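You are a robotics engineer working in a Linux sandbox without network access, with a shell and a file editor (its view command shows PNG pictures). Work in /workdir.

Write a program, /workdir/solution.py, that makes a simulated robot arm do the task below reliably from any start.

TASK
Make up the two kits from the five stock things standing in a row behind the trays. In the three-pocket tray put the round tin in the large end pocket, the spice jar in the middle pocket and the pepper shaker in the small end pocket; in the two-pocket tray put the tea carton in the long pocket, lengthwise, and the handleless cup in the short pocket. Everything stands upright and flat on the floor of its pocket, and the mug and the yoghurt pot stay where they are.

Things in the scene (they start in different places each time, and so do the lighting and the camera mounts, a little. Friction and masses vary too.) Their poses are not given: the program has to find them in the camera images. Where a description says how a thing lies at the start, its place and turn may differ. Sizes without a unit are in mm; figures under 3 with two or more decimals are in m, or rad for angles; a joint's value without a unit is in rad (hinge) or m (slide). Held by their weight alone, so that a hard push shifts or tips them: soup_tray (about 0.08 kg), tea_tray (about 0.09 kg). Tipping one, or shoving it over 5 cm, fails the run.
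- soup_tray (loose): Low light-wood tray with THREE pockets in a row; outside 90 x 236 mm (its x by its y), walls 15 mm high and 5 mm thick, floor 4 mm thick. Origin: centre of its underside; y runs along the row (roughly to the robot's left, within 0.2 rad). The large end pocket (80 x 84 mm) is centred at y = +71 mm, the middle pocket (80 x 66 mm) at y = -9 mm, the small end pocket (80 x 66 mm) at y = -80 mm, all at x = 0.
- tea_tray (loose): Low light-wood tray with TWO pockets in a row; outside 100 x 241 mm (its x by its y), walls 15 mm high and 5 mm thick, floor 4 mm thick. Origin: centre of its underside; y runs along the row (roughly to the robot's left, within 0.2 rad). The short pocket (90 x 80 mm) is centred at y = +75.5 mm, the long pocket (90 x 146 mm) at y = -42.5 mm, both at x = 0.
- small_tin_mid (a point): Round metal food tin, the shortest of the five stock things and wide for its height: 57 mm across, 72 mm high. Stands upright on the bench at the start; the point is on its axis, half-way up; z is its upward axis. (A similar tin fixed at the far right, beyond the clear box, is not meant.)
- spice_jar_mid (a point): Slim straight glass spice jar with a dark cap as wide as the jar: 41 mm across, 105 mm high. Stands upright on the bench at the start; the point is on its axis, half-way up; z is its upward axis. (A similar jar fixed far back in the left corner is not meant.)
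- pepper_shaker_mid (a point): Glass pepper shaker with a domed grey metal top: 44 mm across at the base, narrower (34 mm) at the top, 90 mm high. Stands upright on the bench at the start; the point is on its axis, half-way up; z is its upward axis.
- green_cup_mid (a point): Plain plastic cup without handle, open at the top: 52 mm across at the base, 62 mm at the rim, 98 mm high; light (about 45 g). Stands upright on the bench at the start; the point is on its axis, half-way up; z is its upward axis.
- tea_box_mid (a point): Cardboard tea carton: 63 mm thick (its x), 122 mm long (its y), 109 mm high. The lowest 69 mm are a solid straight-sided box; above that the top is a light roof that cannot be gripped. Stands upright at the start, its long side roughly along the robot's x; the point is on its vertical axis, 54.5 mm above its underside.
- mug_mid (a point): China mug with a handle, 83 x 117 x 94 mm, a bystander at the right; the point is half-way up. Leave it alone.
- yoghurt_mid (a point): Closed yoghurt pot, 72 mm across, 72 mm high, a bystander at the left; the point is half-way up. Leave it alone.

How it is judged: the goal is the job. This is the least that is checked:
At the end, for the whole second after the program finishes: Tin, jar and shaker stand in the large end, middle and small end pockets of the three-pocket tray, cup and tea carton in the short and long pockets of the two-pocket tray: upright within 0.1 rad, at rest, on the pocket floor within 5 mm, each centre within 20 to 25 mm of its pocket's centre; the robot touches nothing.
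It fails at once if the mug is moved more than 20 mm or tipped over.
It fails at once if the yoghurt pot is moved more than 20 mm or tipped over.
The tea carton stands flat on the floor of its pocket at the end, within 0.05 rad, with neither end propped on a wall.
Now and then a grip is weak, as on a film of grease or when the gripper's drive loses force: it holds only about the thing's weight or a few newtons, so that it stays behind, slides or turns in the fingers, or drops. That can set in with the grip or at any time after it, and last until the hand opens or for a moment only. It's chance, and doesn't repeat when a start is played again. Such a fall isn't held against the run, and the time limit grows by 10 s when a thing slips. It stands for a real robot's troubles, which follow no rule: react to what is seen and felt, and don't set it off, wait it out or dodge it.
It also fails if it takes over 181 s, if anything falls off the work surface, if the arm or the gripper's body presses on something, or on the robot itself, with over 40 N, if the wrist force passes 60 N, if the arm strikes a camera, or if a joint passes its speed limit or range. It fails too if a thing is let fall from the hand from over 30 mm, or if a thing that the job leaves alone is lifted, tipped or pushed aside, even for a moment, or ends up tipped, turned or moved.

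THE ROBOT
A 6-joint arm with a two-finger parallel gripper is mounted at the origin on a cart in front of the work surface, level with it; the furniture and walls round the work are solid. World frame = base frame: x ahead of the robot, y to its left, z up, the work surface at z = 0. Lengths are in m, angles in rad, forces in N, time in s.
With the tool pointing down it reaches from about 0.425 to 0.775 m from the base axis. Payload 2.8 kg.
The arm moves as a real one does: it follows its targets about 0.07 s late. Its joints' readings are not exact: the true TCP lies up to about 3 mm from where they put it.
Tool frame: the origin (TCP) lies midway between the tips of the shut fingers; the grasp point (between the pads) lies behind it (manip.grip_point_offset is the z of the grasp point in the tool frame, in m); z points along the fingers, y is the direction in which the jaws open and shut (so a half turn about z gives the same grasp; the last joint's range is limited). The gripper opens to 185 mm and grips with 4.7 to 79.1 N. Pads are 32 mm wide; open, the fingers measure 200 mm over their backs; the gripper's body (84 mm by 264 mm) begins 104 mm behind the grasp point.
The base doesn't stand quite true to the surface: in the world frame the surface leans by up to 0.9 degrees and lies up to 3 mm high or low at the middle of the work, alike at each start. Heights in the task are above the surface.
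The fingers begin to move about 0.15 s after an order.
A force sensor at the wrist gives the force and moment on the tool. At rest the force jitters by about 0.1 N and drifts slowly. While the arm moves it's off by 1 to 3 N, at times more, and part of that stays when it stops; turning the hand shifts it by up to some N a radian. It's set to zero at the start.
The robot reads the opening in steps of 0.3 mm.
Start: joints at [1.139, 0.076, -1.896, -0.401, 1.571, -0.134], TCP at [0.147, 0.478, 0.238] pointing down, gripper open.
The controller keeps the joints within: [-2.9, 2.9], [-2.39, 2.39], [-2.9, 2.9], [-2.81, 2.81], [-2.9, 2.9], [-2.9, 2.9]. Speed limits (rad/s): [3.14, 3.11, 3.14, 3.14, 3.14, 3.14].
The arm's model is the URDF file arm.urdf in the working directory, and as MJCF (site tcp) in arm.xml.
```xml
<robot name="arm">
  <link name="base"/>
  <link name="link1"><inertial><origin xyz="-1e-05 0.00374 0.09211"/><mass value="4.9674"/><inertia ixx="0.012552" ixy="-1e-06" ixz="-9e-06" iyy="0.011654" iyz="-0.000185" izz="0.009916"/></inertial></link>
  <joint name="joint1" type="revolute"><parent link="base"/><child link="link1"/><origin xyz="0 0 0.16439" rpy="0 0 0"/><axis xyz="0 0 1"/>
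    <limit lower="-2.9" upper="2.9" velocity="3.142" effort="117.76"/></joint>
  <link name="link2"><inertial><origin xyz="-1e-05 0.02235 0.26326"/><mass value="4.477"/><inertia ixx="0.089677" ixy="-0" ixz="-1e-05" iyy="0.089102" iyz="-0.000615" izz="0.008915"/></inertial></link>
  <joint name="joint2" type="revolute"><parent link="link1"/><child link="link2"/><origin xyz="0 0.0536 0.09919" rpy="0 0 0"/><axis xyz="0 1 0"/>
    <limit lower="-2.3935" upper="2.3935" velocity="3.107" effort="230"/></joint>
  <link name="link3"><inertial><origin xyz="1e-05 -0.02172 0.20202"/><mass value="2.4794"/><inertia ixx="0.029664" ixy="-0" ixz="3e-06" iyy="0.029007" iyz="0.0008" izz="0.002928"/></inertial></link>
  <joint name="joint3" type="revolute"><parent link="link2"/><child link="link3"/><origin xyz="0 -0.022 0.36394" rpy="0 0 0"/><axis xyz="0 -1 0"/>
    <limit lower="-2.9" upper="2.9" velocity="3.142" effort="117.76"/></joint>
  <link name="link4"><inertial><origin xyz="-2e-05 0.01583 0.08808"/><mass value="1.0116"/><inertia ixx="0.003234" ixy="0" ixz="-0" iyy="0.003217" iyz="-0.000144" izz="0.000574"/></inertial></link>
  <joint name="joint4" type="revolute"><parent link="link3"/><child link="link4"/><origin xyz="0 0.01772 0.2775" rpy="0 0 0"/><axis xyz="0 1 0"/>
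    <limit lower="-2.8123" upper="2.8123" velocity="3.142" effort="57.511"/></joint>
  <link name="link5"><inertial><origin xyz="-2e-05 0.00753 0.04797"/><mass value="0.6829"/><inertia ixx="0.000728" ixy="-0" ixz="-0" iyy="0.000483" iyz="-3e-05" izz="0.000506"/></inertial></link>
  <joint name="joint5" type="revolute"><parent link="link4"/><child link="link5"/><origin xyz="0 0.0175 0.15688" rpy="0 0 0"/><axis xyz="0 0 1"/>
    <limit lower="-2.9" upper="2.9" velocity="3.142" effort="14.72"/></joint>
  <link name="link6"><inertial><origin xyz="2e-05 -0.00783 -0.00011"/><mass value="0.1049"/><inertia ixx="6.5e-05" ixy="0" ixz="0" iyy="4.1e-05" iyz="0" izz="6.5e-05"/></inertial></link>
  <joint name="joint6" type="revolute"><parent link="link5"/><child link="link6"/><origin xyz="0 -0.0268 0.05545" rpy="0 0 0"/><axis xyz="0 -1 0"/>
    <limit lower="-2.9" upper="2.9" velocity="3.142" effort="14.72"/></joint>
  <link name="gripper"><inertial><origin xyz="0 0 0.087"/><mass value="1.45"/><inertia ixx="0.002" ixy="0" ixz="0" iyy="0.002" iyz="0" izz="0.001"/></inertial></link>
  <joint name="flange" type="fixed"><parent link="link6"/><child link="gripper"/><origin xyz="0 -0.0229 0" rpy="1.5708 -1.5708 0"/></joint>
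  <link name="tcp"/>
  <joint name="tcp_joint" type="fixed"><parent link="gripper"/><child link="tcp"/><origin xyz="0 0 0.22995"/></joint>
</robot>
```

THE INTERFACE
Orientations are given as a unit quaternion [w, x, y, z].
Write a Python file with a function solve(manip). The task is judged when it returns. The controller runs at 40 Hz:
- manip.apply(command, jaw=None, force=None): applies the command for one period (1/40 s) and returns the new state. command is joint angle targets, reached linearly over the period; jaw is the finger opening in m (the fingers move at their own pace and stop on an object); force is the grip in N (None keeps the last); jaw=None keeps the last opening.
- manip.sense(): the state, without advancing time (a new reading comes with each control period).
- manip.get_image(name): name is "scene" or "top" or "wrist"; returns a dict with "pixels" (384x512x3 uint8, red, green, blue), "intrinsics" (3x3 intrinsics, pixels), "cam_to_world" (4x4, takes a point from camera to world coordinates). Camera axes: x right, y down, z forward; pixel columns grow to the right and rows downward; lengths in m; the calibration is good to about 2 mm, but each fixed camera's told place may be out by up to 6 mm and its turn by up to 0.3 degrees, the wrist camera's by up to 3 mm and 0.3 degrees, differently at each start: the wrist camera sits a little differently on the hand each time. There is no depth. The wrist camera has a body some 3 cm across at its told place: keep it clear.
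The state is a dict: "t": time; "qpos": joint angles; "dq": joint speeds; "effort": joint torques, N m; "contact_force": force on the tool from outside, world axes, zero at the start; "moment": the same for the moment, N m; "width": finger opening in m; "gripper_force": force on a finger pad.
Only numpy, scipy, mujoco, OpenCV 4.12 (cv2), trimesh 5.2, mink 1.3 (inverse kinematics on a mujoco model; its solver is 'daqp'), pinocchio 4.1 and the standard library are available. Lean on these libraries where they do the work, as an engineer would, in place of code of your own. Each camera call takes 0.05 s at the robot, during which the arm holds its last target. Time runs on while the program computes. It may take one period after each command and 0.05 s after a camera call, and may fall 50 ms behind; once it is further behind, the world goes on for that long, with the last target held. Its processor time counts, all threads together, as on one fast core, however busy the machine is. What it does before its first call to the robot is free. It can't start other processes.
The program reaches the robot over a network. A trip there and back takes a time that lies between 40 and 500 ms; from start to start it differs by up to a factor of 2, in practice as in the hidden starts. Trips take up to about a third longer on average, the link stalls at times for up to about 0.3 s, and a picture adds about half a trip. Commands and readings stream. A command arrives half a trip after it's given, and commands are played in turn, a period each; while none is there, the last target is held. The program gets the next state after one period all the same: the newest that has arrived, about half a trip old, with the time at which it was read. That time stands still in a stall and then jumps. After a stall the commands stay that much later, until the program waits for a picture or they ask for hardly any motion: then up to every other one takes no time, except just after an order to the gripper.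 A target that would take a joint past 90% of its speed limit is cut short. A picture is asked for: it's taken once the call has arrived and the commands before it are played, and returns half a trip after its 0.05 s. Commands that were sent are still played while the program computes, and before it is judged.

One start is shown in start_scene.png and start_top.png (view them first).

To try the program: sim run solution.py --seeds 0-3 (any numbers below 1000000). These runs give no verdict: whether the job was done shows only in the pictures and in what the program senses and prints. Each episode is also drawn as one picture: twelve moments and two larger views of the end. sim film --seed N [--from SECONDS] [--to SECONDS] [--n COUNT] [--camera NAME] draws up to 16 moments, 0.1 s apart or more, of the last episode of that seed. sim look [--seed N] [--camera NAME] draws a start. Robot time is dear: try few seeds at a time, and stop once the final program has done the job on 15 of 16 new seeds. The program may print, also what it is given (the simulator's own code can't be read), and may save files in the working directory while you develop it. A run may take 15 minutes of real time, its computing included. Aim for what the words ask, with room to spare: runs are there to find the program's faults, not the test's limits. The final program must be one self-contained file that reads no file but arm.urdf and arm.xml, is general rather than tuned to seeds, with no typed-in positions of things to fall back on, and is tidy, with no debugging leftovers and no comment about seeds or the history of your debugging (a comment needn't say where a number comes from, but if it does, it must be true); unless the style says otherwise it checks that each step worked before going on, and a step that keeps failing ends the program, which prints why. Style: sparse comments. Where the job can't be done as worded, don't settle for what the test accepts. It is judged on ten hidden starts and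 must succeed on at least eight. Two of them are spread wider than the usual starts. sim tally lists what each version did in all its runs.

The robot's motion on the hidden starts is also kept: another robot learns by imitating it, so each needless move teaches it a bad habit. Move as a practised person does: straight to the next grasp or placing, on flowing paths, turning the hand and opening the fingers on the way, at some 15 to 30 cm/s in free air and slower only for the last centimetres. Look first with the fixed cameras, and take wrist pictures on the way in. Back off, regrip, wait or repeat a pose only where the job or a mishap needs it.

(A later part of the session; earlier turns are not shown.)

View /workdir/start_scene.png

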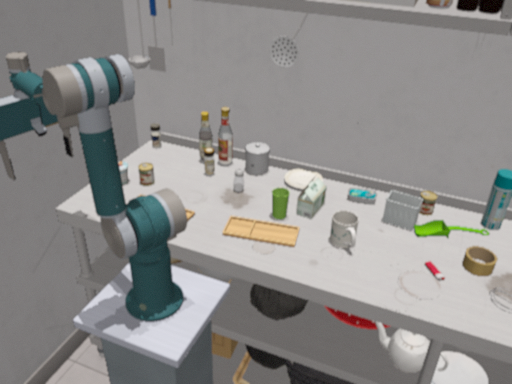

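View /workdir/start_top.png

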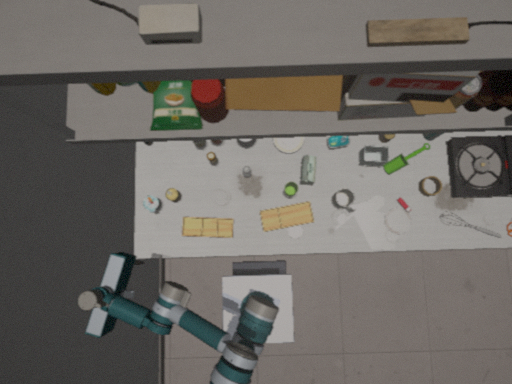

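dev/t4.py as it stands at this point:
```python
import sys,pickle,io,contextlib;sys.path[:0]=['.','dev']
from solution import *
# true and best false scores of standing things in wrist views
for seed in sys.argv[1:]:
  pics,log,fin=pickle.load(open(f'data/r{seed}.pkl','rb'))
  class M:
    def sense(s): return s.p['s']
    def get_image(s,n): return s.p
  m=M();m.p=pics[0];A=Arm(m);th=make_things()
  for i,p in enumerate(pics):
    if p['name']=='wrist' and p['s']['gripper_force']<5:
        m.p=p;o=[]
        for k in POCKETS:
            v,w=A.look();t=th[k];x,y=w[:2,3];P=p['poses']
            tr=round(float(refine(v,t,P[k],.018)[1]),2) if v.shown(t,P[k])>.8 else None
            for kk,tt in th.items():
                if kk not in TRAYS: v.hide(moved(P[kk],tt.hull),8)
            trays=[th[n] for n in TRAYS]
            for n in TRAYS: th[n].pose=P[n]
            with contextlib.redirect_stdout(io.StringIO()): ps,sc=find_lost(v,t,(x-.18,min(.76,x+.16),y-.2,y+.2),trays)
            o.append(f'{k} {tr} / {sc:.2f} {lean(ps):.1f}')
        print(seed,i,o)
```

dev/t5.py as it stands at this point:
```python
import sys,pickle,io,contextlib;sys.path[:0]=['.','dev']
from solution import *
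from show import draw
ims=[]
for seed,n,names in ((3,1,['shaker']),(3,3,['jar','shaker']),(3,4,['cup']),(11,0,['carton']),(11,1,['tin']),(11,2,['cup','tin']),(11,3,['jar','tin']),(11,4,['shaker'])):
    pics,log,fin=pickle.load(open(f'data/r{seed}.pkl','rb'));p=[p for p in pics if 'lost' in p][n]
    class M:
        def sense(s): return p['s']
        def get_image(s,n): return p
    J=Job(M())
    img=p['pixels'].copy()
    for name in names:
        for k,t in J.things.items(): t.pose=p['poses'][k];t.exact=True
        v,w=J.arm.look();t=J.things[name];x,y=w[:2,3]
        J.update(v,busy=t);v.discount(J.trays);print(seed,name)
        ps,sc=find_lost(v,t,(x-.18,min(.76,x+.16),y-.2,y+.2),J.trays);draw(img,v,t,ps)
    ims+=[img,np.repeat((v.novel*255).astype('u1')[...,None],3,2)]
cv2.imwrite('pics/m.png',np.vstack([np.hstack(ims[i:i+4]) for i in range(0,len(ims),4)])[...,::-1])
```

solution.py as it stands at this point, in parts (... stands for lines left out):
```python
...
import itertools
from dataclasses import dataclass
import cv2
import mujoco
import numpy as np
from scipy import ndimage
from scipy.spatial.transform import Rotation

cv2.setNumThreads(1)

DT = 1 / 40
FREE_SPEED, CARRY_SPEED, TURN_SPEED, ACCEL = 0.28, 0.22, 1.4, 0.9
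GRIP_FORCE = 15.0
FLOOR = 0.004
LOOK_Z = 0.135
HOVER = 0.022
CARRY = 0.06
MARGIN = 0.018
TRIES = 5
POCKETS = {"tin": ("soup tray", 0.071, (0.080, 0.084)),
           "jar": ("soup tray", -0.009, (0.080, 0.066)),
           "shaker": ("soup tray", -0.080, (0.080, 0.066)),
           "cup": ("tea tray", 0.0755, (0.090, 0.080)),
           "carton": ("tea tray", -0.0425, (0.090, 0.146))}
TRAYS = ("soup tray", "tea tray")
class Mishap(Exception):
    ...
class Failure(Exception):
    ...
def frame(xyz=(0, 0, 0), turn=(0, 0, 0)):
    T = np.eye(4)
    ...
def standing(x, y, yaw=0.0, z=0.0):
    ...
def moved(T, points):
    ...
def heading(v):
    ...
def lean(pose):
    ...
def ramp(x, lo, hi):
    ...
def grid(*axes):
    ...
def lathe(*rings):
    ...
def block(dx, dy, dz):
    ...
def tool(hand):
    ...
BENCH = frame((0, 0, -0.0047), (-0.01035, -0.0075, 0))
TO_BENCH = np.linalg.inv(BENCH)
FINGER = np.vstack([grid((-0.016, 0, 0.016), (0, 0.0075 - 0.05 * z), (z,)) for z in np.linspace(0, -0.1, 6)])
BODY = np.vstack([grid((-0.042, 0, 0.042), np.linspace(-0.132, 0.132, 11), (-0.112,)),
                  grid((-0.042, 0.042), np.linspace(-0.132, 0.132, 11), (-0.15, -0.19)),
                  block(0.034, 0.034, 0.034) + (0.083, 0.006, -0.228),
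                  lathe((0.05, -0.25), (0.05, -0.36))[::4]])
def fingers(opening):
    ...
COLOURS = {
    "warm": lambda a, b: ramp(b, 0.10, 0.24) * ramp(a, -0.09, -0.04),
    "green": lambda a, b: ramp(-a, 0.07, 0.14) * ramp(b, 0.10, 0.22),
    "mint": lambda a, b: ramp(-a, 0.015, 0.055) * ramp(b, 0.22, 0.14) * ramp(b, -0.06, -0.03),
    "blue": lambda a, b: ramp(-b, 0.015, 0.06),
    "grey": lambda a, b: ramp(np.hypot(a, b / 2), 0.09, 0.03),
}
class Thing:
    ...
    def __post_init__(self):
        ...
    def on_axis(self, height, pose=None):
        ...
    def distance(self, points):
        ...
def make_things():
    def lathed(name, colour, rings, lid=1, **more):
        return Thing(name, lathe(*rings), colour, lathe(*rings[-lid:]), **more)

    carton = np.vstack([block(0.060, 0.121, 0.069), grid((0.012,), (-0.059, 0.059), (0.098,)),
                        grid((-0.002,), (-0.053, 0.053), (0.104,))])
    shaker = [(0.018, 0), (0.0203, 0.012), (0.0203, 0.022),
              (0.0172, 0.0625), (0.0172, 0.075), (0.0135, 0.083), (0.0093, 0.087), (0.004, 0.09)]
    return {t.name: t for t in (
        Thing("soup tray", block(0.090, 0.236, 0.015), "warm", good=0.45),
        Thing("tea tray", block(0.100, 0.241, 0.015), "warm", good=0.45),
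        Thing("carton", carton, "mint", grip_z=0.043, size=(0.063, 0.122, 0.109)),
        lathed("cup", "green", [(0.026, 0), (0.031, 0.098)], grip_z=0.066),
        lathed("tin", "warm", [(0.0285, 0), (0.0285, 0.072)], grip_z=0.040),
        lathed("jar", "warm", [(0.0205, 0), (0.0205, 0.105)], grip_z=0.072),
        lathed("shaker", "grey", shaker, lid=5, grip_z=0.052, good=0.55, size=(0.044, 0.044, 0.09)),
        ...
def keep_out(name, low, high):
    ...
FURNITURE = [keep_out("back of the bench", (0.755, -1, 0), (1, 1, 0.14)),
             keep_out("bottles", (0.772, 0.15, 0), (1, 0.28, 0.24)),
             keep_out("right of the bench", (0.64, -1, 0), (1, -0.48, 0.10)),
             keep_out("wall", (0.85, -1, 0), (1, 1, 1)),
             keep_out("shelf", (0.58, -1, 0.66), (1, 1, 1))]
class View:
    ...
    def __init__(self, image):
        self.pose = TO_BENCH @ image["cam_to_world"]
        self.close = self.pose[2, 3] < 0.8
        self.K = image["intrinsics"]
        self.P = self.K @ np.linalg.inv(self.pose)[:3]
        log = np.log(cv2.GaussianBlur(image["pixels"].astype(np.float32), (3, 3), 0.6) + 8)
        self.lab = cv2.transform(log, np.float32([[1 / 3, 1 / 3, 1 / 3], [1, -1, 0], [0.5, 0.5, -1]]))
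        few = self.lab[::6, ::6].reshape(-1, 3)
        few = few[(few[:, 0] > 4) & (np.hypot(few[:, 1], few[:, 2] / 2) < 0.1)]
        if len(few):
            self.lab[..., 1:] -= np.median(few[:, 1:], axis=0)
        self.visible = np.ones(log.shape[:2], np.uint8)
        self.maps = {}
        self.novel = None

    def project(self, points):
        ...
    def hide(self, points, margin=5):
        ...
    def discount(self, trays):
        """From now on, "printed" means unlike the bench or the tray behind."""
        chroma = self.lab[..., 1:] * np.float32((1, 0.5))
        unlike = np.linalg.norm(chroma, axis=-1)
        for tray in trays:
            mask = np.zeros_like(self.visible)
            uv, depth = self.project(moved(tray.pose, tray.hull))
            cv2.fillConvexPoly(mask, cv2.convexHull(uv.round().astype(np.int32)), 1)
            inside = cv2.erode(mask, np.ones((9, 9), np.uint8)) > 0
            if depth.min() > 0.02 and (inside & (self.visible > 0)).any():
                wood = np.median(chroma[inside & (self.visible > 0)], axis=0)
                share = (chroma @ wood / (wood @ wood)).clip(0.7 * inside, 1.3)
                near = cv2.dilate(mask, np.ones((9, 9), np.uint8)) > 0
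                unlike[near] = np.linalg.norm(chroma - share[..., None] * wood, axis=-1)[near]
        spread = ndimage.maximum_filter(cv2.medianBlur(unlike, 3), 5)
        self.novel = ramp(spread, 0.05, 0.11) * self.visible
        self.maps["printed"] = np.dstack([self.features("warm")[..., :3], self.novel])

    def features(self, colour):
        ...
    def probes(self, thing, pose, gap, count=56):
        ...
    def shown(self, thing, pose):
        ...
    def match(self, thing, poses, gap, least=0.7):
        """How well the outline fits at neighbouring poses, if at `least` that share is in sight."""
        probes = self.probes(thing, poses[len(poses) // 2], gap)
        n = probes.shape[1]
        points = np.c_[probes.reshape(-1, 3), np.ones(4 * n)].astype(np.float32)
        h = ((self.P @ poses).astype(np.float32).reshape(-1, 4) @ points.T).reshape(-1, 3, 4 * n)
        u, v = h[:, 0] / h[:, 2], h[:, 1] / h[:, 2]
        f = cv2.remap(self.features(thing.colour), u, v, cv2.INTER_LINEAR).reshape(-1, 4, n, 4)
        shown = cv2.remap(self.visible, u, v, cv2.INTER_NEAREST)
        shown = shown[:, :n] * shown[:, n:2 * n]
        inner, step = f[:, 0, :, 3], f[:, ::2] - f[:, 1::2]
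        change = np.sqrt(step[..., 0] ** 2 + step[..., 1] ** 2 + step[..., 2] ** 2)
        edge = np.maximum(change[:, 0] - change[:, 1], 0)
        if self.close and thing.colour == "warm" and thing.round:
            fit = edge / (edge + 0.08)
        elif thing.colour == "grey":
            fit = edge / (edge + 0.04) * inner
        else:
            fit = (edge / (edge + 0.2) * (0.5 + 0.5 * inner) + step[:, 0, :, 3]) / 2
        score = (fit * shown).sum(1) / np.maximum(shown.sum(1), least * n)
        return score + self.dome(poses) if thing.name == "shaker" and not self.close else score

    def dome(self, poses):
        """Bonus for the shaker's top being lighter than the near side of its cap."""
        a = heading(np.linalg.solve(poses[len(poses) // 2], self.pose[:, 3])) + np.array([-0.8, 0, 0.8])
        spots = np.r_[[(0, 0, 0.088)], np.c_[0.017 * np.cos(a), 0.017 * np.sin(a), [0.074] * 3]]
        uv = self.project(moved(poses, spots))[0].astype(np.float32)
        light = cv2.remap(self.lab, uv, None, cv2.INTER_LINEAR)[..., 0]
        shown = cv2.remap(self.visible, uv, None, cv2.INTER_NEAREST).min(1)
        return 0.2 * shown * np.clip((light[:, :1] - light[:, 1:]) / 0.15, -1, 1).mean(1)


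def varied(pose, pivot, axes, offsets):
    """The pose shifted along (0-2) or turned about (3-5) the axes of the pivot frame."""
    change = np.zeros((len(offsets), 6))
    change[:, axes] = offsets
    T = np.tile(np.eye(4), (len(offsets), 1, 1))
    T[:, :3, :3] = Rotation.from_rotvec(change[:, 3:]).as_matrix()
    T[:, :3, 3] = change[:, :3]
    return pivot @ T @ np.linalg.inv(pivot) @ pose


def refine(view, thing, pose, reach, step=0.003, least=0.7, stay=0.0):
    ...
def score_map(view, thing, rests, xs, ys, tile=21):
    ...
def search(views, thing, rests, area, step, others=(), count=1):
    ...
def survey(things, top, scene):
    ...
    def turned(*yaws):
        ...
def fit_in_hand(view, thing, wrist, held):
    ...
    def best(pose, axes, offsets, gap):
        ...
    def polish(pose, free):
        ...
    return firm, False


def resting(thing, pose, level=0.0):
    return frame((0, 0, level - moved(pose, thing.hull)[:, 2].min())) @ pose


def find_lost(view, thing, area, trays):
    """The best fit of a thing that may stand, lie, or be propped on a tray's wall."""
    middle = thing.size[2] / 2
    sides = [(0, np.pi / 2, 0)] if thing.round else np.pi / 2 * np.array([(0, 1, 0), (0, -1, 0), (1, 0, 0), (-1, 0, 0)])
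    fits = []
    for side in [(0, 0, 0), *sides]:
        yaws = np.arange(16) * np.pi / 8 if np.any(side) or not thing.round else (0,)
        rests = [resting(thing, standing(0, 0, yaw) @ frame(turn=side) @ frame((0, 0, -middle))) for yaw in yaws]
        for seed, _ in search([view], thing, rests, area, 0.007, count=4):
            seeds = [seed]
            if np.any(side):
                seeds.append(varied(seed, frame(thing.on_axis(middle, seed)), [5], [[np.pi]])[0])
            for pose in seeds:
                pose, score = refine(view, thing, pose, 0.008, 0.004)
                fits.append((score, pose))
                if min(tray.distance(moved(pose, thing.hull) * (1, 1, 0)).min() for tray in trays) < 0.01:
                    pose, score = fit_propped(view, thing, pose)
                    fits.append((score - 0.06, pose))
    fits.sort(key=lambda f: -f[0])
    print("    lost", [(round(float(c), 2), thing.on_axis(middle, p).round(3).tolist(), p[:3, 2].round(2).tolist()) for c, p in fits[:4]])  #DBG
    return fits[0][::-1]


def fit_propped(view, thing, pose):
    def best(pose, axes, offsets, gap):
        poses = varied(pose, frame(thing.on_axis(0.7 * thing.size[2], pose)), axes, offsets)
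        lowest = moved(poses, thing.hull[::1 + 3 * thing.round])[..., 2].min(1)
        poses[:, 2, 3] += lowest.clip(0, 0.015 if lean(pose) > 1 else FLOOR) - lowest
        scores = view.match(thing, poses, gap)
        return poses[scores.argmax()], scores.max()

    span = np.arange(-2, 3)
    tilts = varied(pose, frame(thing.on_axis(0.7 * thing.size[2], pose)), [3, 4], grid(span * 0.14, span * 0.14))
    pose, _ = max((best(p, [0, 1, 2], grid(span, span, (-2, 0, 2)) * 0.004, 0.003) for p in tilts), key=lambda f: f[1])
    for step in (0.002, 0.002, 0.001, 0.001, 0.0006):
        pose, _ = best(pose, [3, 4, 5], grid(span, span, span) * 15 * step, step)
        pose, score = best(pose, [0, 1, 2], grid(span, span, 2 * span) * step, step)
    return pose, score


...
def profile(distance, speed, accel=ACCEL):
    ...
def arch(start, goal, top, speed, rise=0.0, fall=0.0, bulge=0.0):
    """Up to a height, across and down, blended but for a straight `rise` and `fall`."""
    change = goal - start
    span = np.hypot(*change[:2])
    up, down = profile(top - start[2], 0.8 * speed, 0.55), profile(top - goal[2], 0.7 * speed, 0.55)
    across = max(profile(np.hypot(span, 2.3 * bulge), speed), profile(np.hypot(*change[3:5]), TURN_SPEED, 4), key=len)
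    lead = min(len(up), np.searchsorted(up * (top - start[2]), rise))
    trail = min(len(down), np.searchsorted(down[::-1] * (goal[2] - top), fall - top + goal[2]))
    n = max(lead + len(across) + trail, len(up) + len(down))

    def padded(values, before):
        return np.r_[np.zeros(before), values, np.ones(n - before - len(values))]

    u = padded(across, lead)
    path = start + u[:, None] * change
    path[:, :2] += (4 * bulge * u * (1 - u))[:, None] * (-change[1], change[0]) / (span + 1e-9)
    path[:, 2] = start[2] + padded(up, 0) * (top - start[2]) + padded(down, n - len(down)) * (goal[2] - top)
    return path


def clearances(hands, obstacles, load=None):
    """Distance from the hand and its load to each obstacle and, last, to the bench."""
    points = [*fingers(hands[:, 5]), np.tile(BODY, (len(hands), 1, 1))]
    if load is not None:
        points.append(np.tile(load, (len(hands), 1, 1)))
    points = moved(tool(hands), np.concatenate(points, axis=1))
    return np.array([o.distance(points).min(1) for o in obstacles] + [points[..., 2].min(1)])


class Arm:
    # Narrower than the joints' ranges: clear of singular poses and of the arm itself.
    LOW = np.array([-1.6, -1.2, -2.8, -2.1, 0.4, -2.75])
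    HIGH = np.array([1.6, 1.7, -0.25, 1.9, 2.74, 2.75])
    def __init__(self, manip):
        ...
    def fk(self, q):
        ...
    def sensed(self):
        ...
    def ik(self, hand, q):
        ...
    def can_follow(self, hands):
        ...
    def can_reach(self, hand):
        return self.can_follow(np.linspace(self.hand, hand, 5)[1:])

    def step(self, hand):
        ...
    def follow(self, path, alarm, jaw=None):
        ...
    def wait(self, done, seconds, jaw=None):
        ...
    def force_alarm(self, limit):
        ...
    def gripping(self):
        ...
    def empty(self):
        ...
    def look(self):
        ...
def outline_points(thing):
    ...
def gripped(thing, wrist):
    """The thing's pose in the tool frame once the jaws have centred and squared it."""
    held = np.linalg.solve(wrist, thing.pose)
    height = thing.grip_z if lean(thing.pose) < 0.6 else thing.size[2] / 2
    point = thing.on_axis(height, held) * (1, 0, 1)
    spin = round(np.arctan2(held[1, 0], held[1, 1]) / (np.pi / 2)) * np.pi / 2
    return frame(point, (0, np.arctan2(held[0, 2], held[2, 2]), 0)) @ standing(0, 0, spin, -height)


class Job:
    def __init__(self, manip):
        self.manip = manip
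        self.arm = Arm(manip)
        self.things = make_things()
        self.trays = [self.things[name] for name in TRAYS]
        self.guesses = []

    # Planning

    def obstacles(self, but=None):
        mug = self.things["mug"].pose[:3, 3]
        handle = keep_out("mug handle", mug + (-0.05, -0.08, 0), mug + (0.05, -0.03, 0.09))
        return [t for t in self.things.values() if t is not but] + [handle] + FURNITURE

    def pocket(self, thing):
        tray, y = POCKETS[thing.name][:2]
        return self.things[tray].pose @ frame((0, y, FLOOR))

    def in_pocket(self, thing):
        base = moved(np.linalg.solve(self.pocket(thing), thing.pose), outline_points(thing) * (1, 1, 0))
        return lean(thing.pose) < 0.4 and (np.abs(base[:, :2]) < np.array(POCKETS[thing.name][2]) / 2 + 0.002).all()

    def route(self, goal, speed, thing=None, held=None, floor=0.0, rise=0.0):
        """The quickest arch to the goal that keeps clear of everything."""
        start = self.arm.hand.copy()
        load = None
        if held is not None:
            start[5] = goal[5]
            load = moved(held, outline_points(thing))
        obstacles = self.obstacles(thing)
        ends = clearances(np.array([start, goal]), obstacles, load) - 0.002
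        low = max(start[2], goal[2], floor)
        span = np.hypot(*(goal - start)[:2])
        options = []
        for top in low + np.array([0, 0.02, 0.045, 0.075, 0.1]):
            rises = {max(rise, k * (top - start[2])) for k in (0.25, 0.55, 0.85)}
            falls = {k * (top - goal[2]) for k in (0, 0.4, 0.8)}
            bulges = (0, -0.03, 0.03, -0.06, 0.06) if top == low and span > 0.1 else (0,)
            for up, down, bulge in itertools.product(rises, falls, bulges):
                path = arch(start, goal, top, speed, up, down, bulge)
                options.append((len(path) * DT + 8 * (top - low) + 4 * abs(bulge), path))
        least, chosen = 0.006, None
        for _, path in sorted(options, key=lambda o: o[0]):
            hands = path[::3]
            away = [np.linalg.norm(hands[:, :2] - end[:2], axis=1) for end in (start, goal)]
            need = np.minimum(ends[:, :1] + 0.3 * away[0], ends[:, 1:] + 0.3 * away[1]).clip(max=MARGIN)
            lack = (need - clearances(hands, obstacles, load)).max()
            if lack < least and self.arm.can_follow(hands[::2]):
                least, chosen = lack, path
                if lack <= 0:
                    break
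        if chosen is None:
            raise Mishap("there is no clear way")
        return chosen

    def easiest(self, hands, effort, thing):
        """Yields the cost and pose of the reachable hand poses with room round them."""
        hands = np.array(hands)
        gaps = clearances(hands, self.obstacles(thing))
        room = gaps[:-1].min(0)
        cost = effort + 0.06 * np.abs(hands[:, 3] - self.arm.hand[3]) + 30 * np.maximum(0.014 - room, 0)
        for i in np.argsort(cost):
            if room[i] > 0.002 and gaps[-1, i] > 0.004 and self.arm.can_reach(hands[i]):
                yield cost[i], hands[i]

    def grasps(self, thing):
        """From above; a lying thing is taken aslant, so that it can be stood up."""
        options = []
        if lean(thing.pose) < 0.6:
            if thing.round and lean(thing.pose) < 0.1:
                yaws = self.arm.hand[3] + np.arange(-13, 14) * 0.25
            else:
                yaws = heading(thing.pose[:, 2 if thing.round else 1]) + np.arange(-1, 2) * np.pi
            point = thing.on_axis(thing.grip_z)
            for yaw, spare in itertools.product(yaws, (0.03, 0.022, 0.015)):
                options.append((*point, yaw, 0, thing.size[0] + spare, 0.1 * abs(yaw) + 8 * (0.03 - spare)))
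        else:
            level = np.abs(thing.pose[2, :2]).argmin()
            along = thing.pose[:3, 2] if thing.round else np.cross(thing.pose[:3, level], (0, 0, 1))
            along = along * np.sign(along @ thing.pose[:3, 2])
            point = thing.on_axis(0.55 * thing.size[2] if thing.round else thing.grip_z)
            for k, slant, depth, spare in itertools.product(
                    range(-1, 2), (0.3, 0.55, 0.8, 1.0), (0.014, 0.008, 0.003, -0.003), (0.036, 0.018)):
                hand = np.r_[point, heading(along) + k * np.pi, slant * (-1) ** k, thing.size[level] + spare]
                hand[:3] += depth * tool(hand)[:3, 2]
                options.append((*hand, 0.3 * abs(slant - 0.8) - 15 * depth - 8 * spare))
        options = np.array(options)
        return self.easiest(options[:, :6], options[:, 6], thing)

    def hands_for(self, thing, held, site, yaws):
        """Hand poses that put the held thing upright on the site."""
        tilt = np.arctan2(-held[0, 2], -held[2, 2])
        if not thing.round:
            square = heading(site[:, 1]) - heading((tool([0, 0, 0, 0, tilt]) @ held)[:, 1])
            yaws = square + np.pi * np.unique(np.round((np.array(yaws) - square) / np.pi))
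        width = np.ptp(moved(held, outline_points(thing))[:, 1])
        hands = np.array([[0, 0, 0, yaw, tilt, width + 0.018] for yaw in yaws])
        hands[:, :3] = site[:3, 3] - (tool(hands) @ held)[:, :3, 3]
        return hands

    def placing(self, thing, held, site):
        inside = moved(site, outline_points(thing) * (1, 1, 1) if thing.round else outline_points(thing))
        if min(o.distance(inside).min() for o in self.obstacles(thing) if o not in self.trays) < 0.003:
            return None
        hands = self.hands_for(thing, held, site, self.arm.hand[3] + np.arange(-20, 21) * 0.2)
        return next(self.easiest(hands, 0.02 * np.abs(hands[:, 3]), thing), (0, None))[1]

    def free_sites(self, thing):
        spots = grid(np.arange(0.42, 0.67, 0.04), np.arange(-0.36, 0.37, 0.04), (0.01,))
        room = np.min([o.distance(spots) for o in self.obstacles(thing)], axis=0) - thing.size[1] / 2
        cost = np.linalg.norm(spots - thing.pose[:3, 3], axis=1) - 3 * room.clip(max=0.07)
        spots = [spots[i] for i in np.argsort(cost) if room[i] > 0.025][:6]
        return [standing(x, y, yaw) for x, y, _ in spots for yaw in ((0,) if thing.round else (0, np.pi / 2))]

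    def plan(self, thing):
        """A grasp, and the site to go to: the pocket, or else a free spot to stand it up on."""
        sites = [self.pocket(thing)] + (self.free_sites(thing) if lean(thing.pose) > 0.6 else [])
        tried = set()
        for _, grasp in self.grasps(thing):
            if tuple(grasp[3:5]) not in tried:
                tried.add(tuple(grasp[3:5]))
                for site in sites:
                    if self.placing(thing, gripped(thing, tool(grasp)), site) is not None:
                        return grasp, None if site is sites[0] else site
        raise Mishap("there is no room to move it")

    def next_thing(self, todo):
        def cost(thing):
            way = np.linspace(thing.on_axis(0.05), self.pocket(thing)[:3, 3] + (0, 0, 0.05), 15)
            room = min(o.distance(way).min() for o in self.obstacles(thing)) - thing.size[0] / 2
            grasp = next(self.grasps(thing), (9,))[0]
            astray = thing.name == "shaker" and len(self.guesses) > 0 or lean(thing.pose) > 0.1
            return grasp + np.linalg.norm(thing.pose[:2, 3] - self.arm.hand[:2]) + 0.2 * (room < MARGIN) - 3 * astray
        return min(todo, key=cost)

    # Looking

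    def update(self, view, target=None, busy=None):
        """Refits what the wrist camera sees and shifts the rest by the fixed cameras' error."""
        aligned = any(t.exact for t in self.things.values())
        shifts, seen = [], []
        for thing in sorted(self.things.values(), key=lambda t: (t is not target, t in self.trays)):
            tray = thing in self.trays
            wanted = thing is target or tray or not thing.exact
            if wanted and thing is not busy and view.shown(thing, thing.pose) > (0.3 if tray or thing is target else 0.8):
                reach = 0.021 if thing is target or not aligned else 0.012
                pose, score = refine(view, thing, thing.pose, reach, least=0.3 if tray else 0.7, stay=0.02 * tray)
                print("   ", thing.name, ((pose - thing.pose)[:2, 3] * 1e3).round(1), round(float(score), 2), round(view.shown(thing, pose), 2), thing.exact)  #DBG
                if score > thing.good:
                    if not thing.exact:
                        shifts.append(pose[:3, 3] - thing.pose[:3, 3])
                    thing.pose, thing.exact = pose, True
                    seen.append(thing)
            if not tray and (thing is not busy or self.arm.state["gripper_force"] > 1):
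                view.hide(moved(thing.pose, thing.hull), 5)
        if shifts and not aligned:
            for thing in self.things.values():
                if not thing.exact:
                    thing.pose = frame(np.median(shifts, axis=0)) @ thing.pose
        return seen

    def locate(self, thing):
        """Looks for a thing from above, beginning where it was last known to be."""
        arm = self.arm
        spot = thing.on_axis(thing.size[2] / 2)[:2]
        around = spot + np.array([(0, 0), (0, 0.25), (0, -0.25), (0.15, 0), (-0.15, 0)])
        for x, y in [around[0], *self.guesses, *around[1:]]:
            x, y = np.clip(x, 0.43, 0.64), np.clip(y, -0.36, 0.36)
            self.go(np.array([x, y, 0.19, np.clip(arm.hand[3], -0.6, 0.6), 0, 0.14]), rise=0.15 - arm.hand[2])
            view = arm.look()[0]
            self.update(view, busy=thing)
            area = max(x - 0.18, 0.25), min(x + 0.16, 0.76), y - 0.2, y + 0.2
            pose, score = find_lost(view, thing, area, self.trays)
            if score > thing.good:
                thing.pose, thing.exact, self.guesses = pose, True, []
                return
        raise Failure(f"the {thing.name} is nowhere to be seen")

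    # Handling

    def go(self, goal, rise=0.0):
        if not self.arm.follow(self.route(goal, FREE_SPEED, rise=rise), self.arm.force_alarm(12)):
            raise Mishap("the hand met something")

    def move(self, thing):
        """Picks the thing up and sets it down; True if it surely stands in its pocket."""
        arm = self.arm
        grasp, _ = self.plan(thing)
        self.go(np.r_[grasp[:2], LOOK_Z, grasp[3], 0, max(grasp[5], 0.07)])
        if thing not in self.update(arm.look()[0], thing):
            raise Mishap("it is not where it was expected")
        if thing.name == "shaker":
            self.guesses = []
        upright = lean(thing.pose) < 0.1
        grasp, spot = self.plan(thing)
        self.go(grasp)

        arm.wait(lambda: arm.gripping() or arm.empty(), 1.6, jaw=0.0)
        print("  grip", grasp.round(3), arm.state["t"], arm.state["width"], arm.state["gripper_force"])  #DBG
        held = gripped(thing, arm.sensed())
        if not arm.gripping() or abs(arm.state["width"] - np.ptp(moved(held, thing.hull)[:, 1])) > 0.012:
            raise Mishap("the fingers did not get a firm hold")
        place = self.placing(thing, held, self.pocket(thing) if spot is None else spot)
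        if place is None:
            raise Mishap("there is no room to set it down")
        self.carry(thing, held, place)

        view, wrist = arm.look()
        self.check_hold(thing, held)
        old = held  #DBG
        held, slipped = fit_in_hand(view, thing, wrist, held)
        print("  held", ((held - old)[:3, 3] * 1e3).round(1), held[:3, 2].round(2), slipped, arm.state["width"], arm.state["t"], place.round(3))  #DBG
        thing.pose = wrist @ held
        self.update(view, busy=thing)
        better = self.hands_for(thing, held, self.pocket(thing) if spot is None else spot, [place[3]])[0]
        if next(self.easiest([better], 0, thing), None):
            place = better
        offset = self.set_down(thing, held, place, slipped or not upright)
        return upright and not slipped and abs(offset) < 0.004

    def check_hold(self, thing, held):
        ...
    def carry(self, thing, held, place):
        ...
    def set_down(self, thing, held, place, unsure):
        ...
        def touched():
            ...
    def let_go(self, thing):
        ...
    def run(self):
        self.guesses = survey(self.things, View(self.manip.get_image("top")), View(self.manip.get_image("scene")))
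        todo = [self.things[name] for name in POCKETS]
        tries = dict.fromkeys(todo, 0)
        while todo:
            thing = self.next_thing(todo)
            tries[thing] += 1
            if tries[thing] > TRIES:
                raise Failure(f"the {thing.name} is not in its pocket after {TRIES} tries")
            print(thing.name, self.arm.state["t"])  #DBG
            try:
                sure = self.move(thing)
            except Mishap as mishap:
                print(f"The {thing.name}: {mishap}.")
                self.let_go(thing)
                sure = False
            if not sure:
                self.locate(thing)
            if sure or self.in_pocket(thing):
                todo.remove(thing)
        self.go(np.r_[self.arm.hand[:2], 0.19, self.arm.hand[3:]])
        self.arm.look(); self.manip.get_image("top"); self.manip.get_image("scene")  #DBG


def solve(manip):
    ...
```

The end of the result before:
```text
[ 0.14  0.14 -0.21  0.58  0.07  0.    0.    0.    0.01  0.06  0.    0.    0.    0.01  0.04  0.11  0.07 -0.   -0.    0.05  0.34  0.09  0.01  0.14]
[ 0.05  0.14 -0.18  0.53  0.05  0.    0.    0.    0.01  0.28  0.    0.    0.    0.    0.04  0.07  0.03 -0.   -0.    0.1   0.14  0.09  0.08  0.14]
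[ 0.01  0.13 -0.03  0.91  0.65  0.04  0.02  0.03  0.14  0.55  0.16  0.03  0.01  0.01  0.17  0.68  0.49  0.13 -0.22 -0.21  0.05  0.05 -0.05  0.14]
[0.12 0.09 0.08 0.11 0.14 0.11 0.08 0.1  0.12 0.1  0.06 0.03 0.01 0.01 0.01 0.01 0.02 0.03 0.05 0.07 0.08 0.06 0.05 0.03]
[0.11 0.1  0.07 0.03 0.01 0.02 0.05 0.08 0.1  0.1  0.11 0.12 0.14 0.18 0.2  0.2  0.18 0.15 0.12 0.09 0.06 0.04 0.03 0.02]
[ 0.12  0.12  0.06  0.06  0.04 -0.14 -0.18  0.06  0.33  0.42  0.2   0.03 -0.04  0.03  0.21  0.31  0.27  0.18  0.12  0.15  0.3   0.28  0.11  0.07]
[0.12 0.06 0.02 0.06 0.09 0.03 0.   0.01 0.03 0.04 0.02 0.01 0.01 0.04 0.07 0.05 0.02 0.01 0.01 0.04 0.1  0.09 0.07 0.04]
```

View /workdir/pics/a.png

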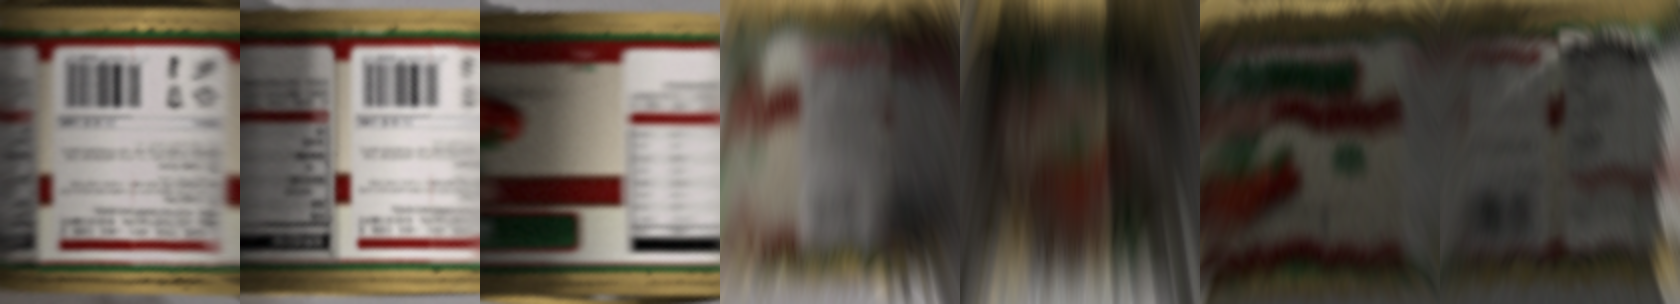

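```bash
cd /workdir; export OMP_NUM_THREADS=1; python - <<'E'
s=open('solution.py').read()
def rep(a,b):
    global s
    assert s.count(a)==1,(s.count(a),a)
    s=s.replace(a,b)
rep("0.28, 0.22, 1.4, 0.9","0.28, 0.21, 1.4, 0.9")
rep("CARRY = 0.06","CARRY = 0.055")
rep('''        self.novel = None
''','''        self.searching = False
''')
rep('''        """From now on, "printed" means unlike the bench or the tray behind."""''','''        """Readies the view for a search: the tin and the jar must differ from the bench or tray behind."""''')
rep('''        self.novel = ramp(spread, 0.05, 0.11) * self.visible
        self.maps["printed"] = np.dstack([self.features("warm")[..., :3], self.novel])
''','''        self.features("warm")[..., 3] = ramp(spread, 0.05, 0.11) * self.visible
        self.searching = True
''')
rep('''        if self.close and thing.colour == "warm" and thing.round:
            fit = edge / (edge + 0.08)
        elif thing.colour == "grey":
            fit = edge / (edge + 0.04) * inner
''','''        if thing.colour == "grey":
            fit = edge / (edge + 0.04) * inner
            if self.searching:
                fit -= 0.25 * ramp(-step[:, 0, :, 0], 0.2, 0.35)  # more likely a shadow
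        elif thing.colour == "warm" and thing.round and self.close:
            fit = edge / (edge + 0.08)
            if self.searching:
                fit *= 0.3 + 0.7 * np.sqrt(ramp(inner.mean(1, keepdims=True), 0, 0.7))
''')
rep('''        return 0.2 * shown * np.clip((light[:, :1] - light[:, 1:]) / 0.15, -1, 1).mean(1)
''','''        return 0.2 * shown * np.clip((light[:, :1] - light[:, 1:]) / 0.15, -1, 1).mean(1)

    def wrong_way(self, thing, pose):
        """Penalty for a lying jar whose foot isn't the lighter end, or tin whose foot isn't the redder."""
        channel = {"jar": 0, "tin": 1}.get(thing.name)
        if channel is None or lean(pose) < 1:
            return 0.0
        a, z = grid(np.linspace(-1, 1, 15), (0.008, 0.0095, 0.011)).T
        a = a + heading(np.linalg.solve(pose, self.pose[:, 3]))
        side = thing.size[0] / 2 * np.c_[np.cos(a), np.sin(a)]
        uv = self.project(moved(pose, np.array([np.c_[side, z], np.c_[side, thing.size[2] - z]])))[0]
        foot, head = cv2.remap(self.lab, uv.astype(np.float32), None, cv2.INTER_LINEAR)[..., channel].mean(1)
        return 0.2 * ramp(head - foot, -0.15, 0.15)
''')
a=s.index('def find_lost');b=s.index('def fit_propped')
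s=s[:a]+'''def find_lost(view, thing, area, trays):
    """The best fit of a thing that may stand, lie, or be propped on a tray's wall."""
    def off_trays(points):
        return min(tray.distance(points * (1, 1, 0) + (0, 0, 0.005)).min() for tray in trays)

    view.discount(trays)
    middle = thing.size[2] / 2
    sides = [(0, 1, 0)] if thing.round else [(0, 1, 0), (0, -1, 0), (1, 0, 0), (-1, 0, 0)]
    fits = []
    for side in np.pi / 2 * np.array([(0, 0, 0), *sides]):
        yaws = np.arange(16) * np.pi / 8 if side.any() or not thing.round else (0,)
        rests = [resting(thing, standing(0, 0, yaw) @ frame(turn=side) @ frame((0, 0, -middle))) for yaw in yaws]
        for seed, _ in search([view], thing, rests, area, 0.007, count=3):
            centre = thing.on_axis(middle, seed)
            seed = resting(thing, seed, FLOOR * (off_trays(centre[None]) < 0))
            for pose in varied(seed, frame(centre), [5], grid((0, np.pi)[:len(yaws)])):
                pose, score = refine(view, thing, pose, 0.008, 0.004)
                fits.append((pose, score - view.wrong_way(thing, pose)))
                if off_trays(moved(pose, thing.hull)) < 0.01 and score > thing.good / 2:
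                    pose, score = fit_propped(view, thing, pose)
                    fits.append((pose, score - view.wrong_way(thing, pose) - (0.04 if side.any() else 0.08)))
    print("    lost", [(round(float(c), 2), thing.on_axis(middle, p).round(3).tolist(), p[:3, 2].round(2).tolist()) for p, c in sorted(fits, key=lambda f: -f[1])[:3]])  #DBG
    return max(fits, key=lambda f: f[1])


'''+s[b:]
rep('''grip_z=0.040)''','''grip_z=0.040, good=0.45)''')
rep('''grip_z=0.072)''','''grip_z=0.072, good=0.45)''')
rep('''grip_z=0.052, good=0.55''','''grip_z=0.052, good=0.48''')
rep('''    across = max(profile(np.hypot(span, 2.3 * bulge), speed), profile(np.hypot(*change[3:5]), TURN_SPEED, 4), key=len)''',
'''    across = max(profile(np.hypot(span, 2.3 * bulge), speed), profile(np.hypot(*change[3:5]), TURN_SPEED, 4),
                 profile(change[5], 0.15, 2), key=len)''')
rep("-2.8, -2.1, 0.4","-2.84, -2.1, 0.4")
rep('''        return self.can_follow(np.linspace(self.hand, hand, 5)[1:])
''','''        hands = np.linspace(self.hand, hand, 5)
        radius = np.hypot(hands[:, 0], hands[:, 1])
        hands[:, :2] *= (np.linspace(radius[0], radius[-1], 5) / radius)[:, None]
        return self.can_follow(hands[1:])
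''')
rep("if top == low and span > 0.1 else (0,)","if top < low + 0.03 and span > 0.1 else (0,)")
rep("moved(site, outline_points(thing) * (1, 1, 1) if thing.round else outline_points(thing))","moved(site, outline_points(thing))")
a=s.index('    def update(');b=s.index('    # Handling')
s=s[:a]+'''    def update(self, view, target=None, busy=None):
        """Refits what the wrist camera sees, but for the busy thing, and returns what it found.

        The first time, all else is shifted by the fixed cameras' error."""
        aligned = any(t.exact for t in self.things.values())
        shifts = {}
        for thing in sorted(self.things.values(), key=lambda t: (t is not target, t in self.trays)):
            tray = thing in self.trays
            shown = view.shown(thing, thing.pose)
            if thing is not busy and (shown > 0.3 if tray or thing is target else shown > 0.8 and not thing.exact):
                reach = 0.021 if thing is target or not aligned else 0.012
                pose, score = refine(view, thing, thing.pose, reach, least=0.3 if tray else 0.7, stay=0.02 * tray)
                if tray and score < thing.good and shown > 0.45:
                    pose, score = self.find_shoved(view, thing)
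                print("   ", thing.name, ((pose - thing.pose)[:2, 3] * 1e3).round(1), round(float(score), 2), round(view.shown(thing, pose), 2), thing.exact)  #DBG
                if score > thing.good:
                    shifts[thing] = pose[:3, 3] - thing.pose[:3, 3]
                    thing.pose, thing.exact = pose, True
            if not tray and (thing is not busy or self.arm.state["gripper_force"] > 1):
                view.hide(moved(thing.pose, thing.hull), 5)
        if shifts and not aligned:
            for thing in self.things.values():
                if not thing.exact:
                    thing.pose = frame(np.median(list(shifts.values()), axis=0)) @ thing.pose
        return list(shifts)

    def find_shoved(self, view, tray):
        (x, y), yaw = tray.pose[:2, 3], heading(tray.pose[:, 0])
        rests = [standing(0, 0, yaw + turn) for turn in np.linspace(-0.4, 0.4, 11)]
        seed = search([view], tray, rests, (x - 0.05, x + 0.051, y - 0.05, y + 0.051), 0.005)[0][0]
        pose, score = refine(view, tray, seed, 0.006, least=0.45)
        if score > tray.good:
            for name in POCKETS:
                thing = self.things[name]
                if POCKETS[name][0] == tray.name and self.in_pocket(thing):
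                    thing.pose = pose @ np.linalg.solve(tray.pose, thing.pose)
        return pose, score

    def spot(self, thing, x, y, reach):
        """Searches a wrist picture for a thing that may have fallen."""
        view = self.arm.look()[0]
        self.update(view, busy=thing)
        area = max(x - reach, 0.27), min(x + reach, 0.76), y - reach, y + reach
        pose, score = find_lost(view, thing, area, self.trays)
        if score > thing.good:
            thing.pose, thing.exact = pose, True
        return score > thing.good

    def locate(self, thing):
        """Looks for a thing from above, beginning where it was last known to be."""
        arm = self.arm
        last = thing.on_axis(thing.size[2] / 2)[:2]
        around = last + np.array([(0, 0.22), (0, -0.22), (0.15, 0), (-0.15, 0), (0, 0.44), (0, -0.44)])
        for x, y in [last, *self.guesses, *around]:
            x, y = np.clip(x, 0.41, 0.64), np.clip(y, -0.38, 0.38)
            self.go(np.array([x, y, 0.19, np.clip(arm.hand[3], -0.8, 0.8), 0, arm.hand[5]]), rise=0.14 - arm.hand[2])
            if self.spot(thing, x, y, 0.2):
                return
        raise Failure(f"the {thing.name} is nowhere to be seen")

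'''+s[b:]
a=s.index('        grasp, _ = self.plan(thing)');b=s.index('        arm.wait(lambda: arm.gripping()')
s=s[:a]+'''        grasp, spot = self.plan(thing)
        if self.troubled or not thing.exact or thing.name in ("shaker", "carton"):
            x, y, _ = thing.on_axis(thing.size[2] / 2)
            self.go(np.array([x, y, LOOK_Z, grasp[3], 0, grasp[5]]))
            if not (self.spot(thing, x, y, 0.04) if thing in self.troubled else
                    thing in self.update(arm.look()[0], thing)):
                raise Mishap("it is not where it was expected")
            if thing in self.troubled and self.in_pocket(thing):
                return True
            self.guesses = []
            grasp, spot = self.plan(thing)
        upright = lean(thing.pose) < 0.1
        self.go(grasp)

'''+s[b:]
rep('''        self.guesses = []

    # Planning''','''        self.guesses = []
        self.troubled = set()

    # Planning''')
rep('''            if not sure:
                self.locate(thing)''','''            if not sure:
                self.troubled.add(thing)
                self.locate(thing)''')
rep("return upright and not slipped and abs(offset) < 0.004","return upright and not slipped and abs(offset) < 0.004")
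open('solution.py','w').write(s)
s=open('dev/t5.py').read()
s=s.replace("v.discount(J.trays);","").replace("ims+=[img,np.repeat((v.novel*255).astype('u1')[...,None],3,2)]","ims+=[img]").replace("x-.18,min(.76,x+.16)","max(.27,x-.2),min(.76,x+.2)")
open('dev/t5.py','w').write(s)
E
time python dev/t5.py; python dev/t4.py 2 20
```

View /workdir/pics/m.png

```text
    soup tray [-7.9 -7.1] 0.87 0.84 True
3 shaker
    lost [(0.52, [0.471, -0.281, 0.045], [0.0, 0.0, 1.0]), (0.5, [0.413, -0.394, 0.02], [0.17, -0.99, 0.0]), (0.49, [0.344, -0.399, 0.02], [-1.0, 0.02, 0.0])]
    soup tray [-8.2 -7.5] 0.86 0.8 True
3 jar
    lost [(0.64, [0.36, 0.005, 0.021], [-0.9, 0.43, 0.0]), (0.54, [0.332, -0.032, 0.021], [-0.18, -0.98, 0.0]), (0.48, [0.449, -0.137, 0.052], [0.0, 0.0, 1.0])]
    soup tray [-8.2 -7.5] 0.86 0.77 True
3 shaker
    lost [(0.6, [0.377, -0.102, 0.02], [-1.0, 0.04, 0.0]), (0.55, [0.419, -0.217, 0.02], [-0.02, 1.0, 0.0]), (0.54, [0.337, -0.123, 0.02], [-1.0, -0.06, 0.0])]
    tea tray [1.5 1.5] 0.75 0.84 True
3 cup
    lost [(0.85, [0.375, 0.311, 0.032], [-0.81, 0.57, 0.13]), (0.67, [0.375, 0.312, 0.035], [-0.83, 0.55, 0.0]), (0.47, [0.374, 0.314, 0.035], [0.88, -0.47, 0.0])]
    soup tray [ 4.9 -0.4] 0.76 0.5 True
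    tea tray [ 3.8 -1.5] 0.74 0.88 True
11 carton
    lost [(0.52, [0.482, 0.083, 0.065], [0.02, 0.15, 0.99]), (0.51, [0.48, 0.082, 0.063], [-0.0, 0.14, 0.99]), (0.47, [0.483, 0.081, 0.054], [0.0, 0.0, 1.0])]
    soup tray [-26.5  44.6] 0.64 0.8 True
    tea tray [-0.7 -1.1] 0.86 0.43 True
11 tin
    lost [(0.75, [0.534, 0.1, 0.029], [0.85, -0.53, 0.0]), (0.58, [0.534, 0.1, 0.029], [-0.85, 0.53, 0.0]), (0.55, [0.375, 0.159, 0.037], [-0.09, 0.99, -0.08])]
    soup tray [-39.2 -44. ] 0.26 0.62 True
    tea tray [ 0.  -0.4] 0.8 0.88 True
11 cup
    lost [(0.75, [0.457, 0.018, 0.055], [-0.29, -0.2, 0.94]), (0.52, [0.448, 0.012, 0.053], [0.0, 0.0, 1.0]), (0.37, [0.453, 0.018, 0.035], [-0.84, -0.54, 0.0])]
    soup tray [ 57.1 -44.7] 0.23 0.75 True
    tea tray [ 0.  -0.4] 0.89 0.77 True
11 tin
    lost [(0.84, [0.536, 0.103, 0.029], [0.85, -0.53, 0.0]), (0.62, [0.536, 0.103, 0.029], [-0.85, 0.53, 0.0]), (0.48, [0.531, 0.093, 0.036], [0.0, 0.0, 1.0])]
    soup tray [-0.4  6. ] 0.2 0.41 True
    tea tray [-0.4 -0.4] 0.88 0.88 True
11 jar
    lost [(0.61, [0.334, 0.013, 0.021], [0.14, -0.99, 0.0]), (0.61, [0.608, 0.033, 0.02], [-0.31, 0.95, 0.0]), (0.59, [0.422, 0.18, 0.025], [0.56, 0.83, 0.0])]
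    soup tray [-0.4  6. ] 0.2 0.41 True
    tea tray [ 0.  -0.4] 0.88 0.77 True
11 tin
    lost [(0.82, [0.564, 0.151, 0.029], [0.86, -0.51, 0.0]), (0.66, [0.372, 0.2, 0.031], [0.51, 0.86, -0.0]), (0.61, [0.564, 0.152, 0.029], [-0.86, 0.51, 0.0])]
    soup tray [-13.9  36.9] 0.53 0.36 True
    tea tray [-1.5 -0.8] 0.79 0.82 True
11 shaker
    lost [(0.63, [0.507, -0.054, 0.025], [-0.95, 0.1, -0.3]), (0.62, [0.509, -0.054, 0.02], [-1.0, 0.1, 0.0]), (0.55, [0.512, -0.051, 0.02], [0.99, -0.11, 0.0])]
2 2 ['tin None / 0.17 1.6', 'jar None / 0.19 1.6', 'shaker 0.7 / 0.57 1.6', 'cup 0.68 / 0.09 1.6', 'carton 0.41 / 0.15 1.6']
2 4 ['tin None / 0.16 1.6', 'jar None / 0.27 1.6', 'shaker 0.8 / 0.50 1.6', 'cup None / 0.11 1.6', 'carton None / 0.11 0.0']
2 6 ['tin None / 0.17 0.0', 'jar None / 0.43 1.6', 'shaker None / 0.44 1.6', 'cup None / 0.12 1.6', 'carton 0.57 / 0.09 1.6']
2 8 ['tin None / 0.42 1.6', 'jar 0.79 / 0.43 1.6', 'shaker None / 0.52 1.6', 'cup None / 0.14 1.6', 'carton None / 0.13 1.6']
2 10 ['tin 0.9 / 0.24 1.6', 'jar None / 0.33 1.6', 'shaker None / 0.45 1.6', 'cup None / 0.13 1.6', 'carton None / 0.23 0.0']
2 12 ['tin 0.65 / 0.53 1.6', 'jar None / 0.50 1.6', 'shaker None / 0.45 1.8', 'cup None / 0.13 1.6', 'carton None / 0.14 1.6']
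20 2 ['tin None / 0.18 1.6', 'jar 0.77 / 0.14 1.6', 'shaker None / 0.47 1.6', 'cup None / 0.06 1.6', 'carton None / 0.08 1.6']
20 4 ['tin 0.85 / 0.10 0.0', 'jar None / 0.11 1.6', 'shaker None / 0.51 1.6', 'cup 0.81 / 0.10 1.6', 'carton None / 0.10 0.0']
20 6 ['tin None / 0.08 0.0', 'jar None / 0.12 1.6', 'shaker None / 0.57 1.6', 'cup None / 0.08 1.6', 'carton 0.59 / 0.08 1.6']
20 8 ['tin None / 0.14 1.6', 'jar None / 0.12 1.6', 'shaker 0.73 / 0.46 1.6', 'cup None / 0.09 1.6', 'carton None / 0.09 1.6']
20 10 ['tin 0.88 / 0.39 1.6', 'jar None / 0.40 1.6', 'shaker None / 0.40 1.6', 'cup None / 0.11 1.6', 'carton None / 0.09 0.0']
20 12 ['tin 0.83 / 0.47 1.6', 'jar None / 0.41 1.6', 'shaker 0.65 / 0.54 1.9', 'cup None / 0.15 1.6', 'carton None / 0.15 1.6']

real	0m7.396s
user	0m7.256s
sys	0m0.092s
```

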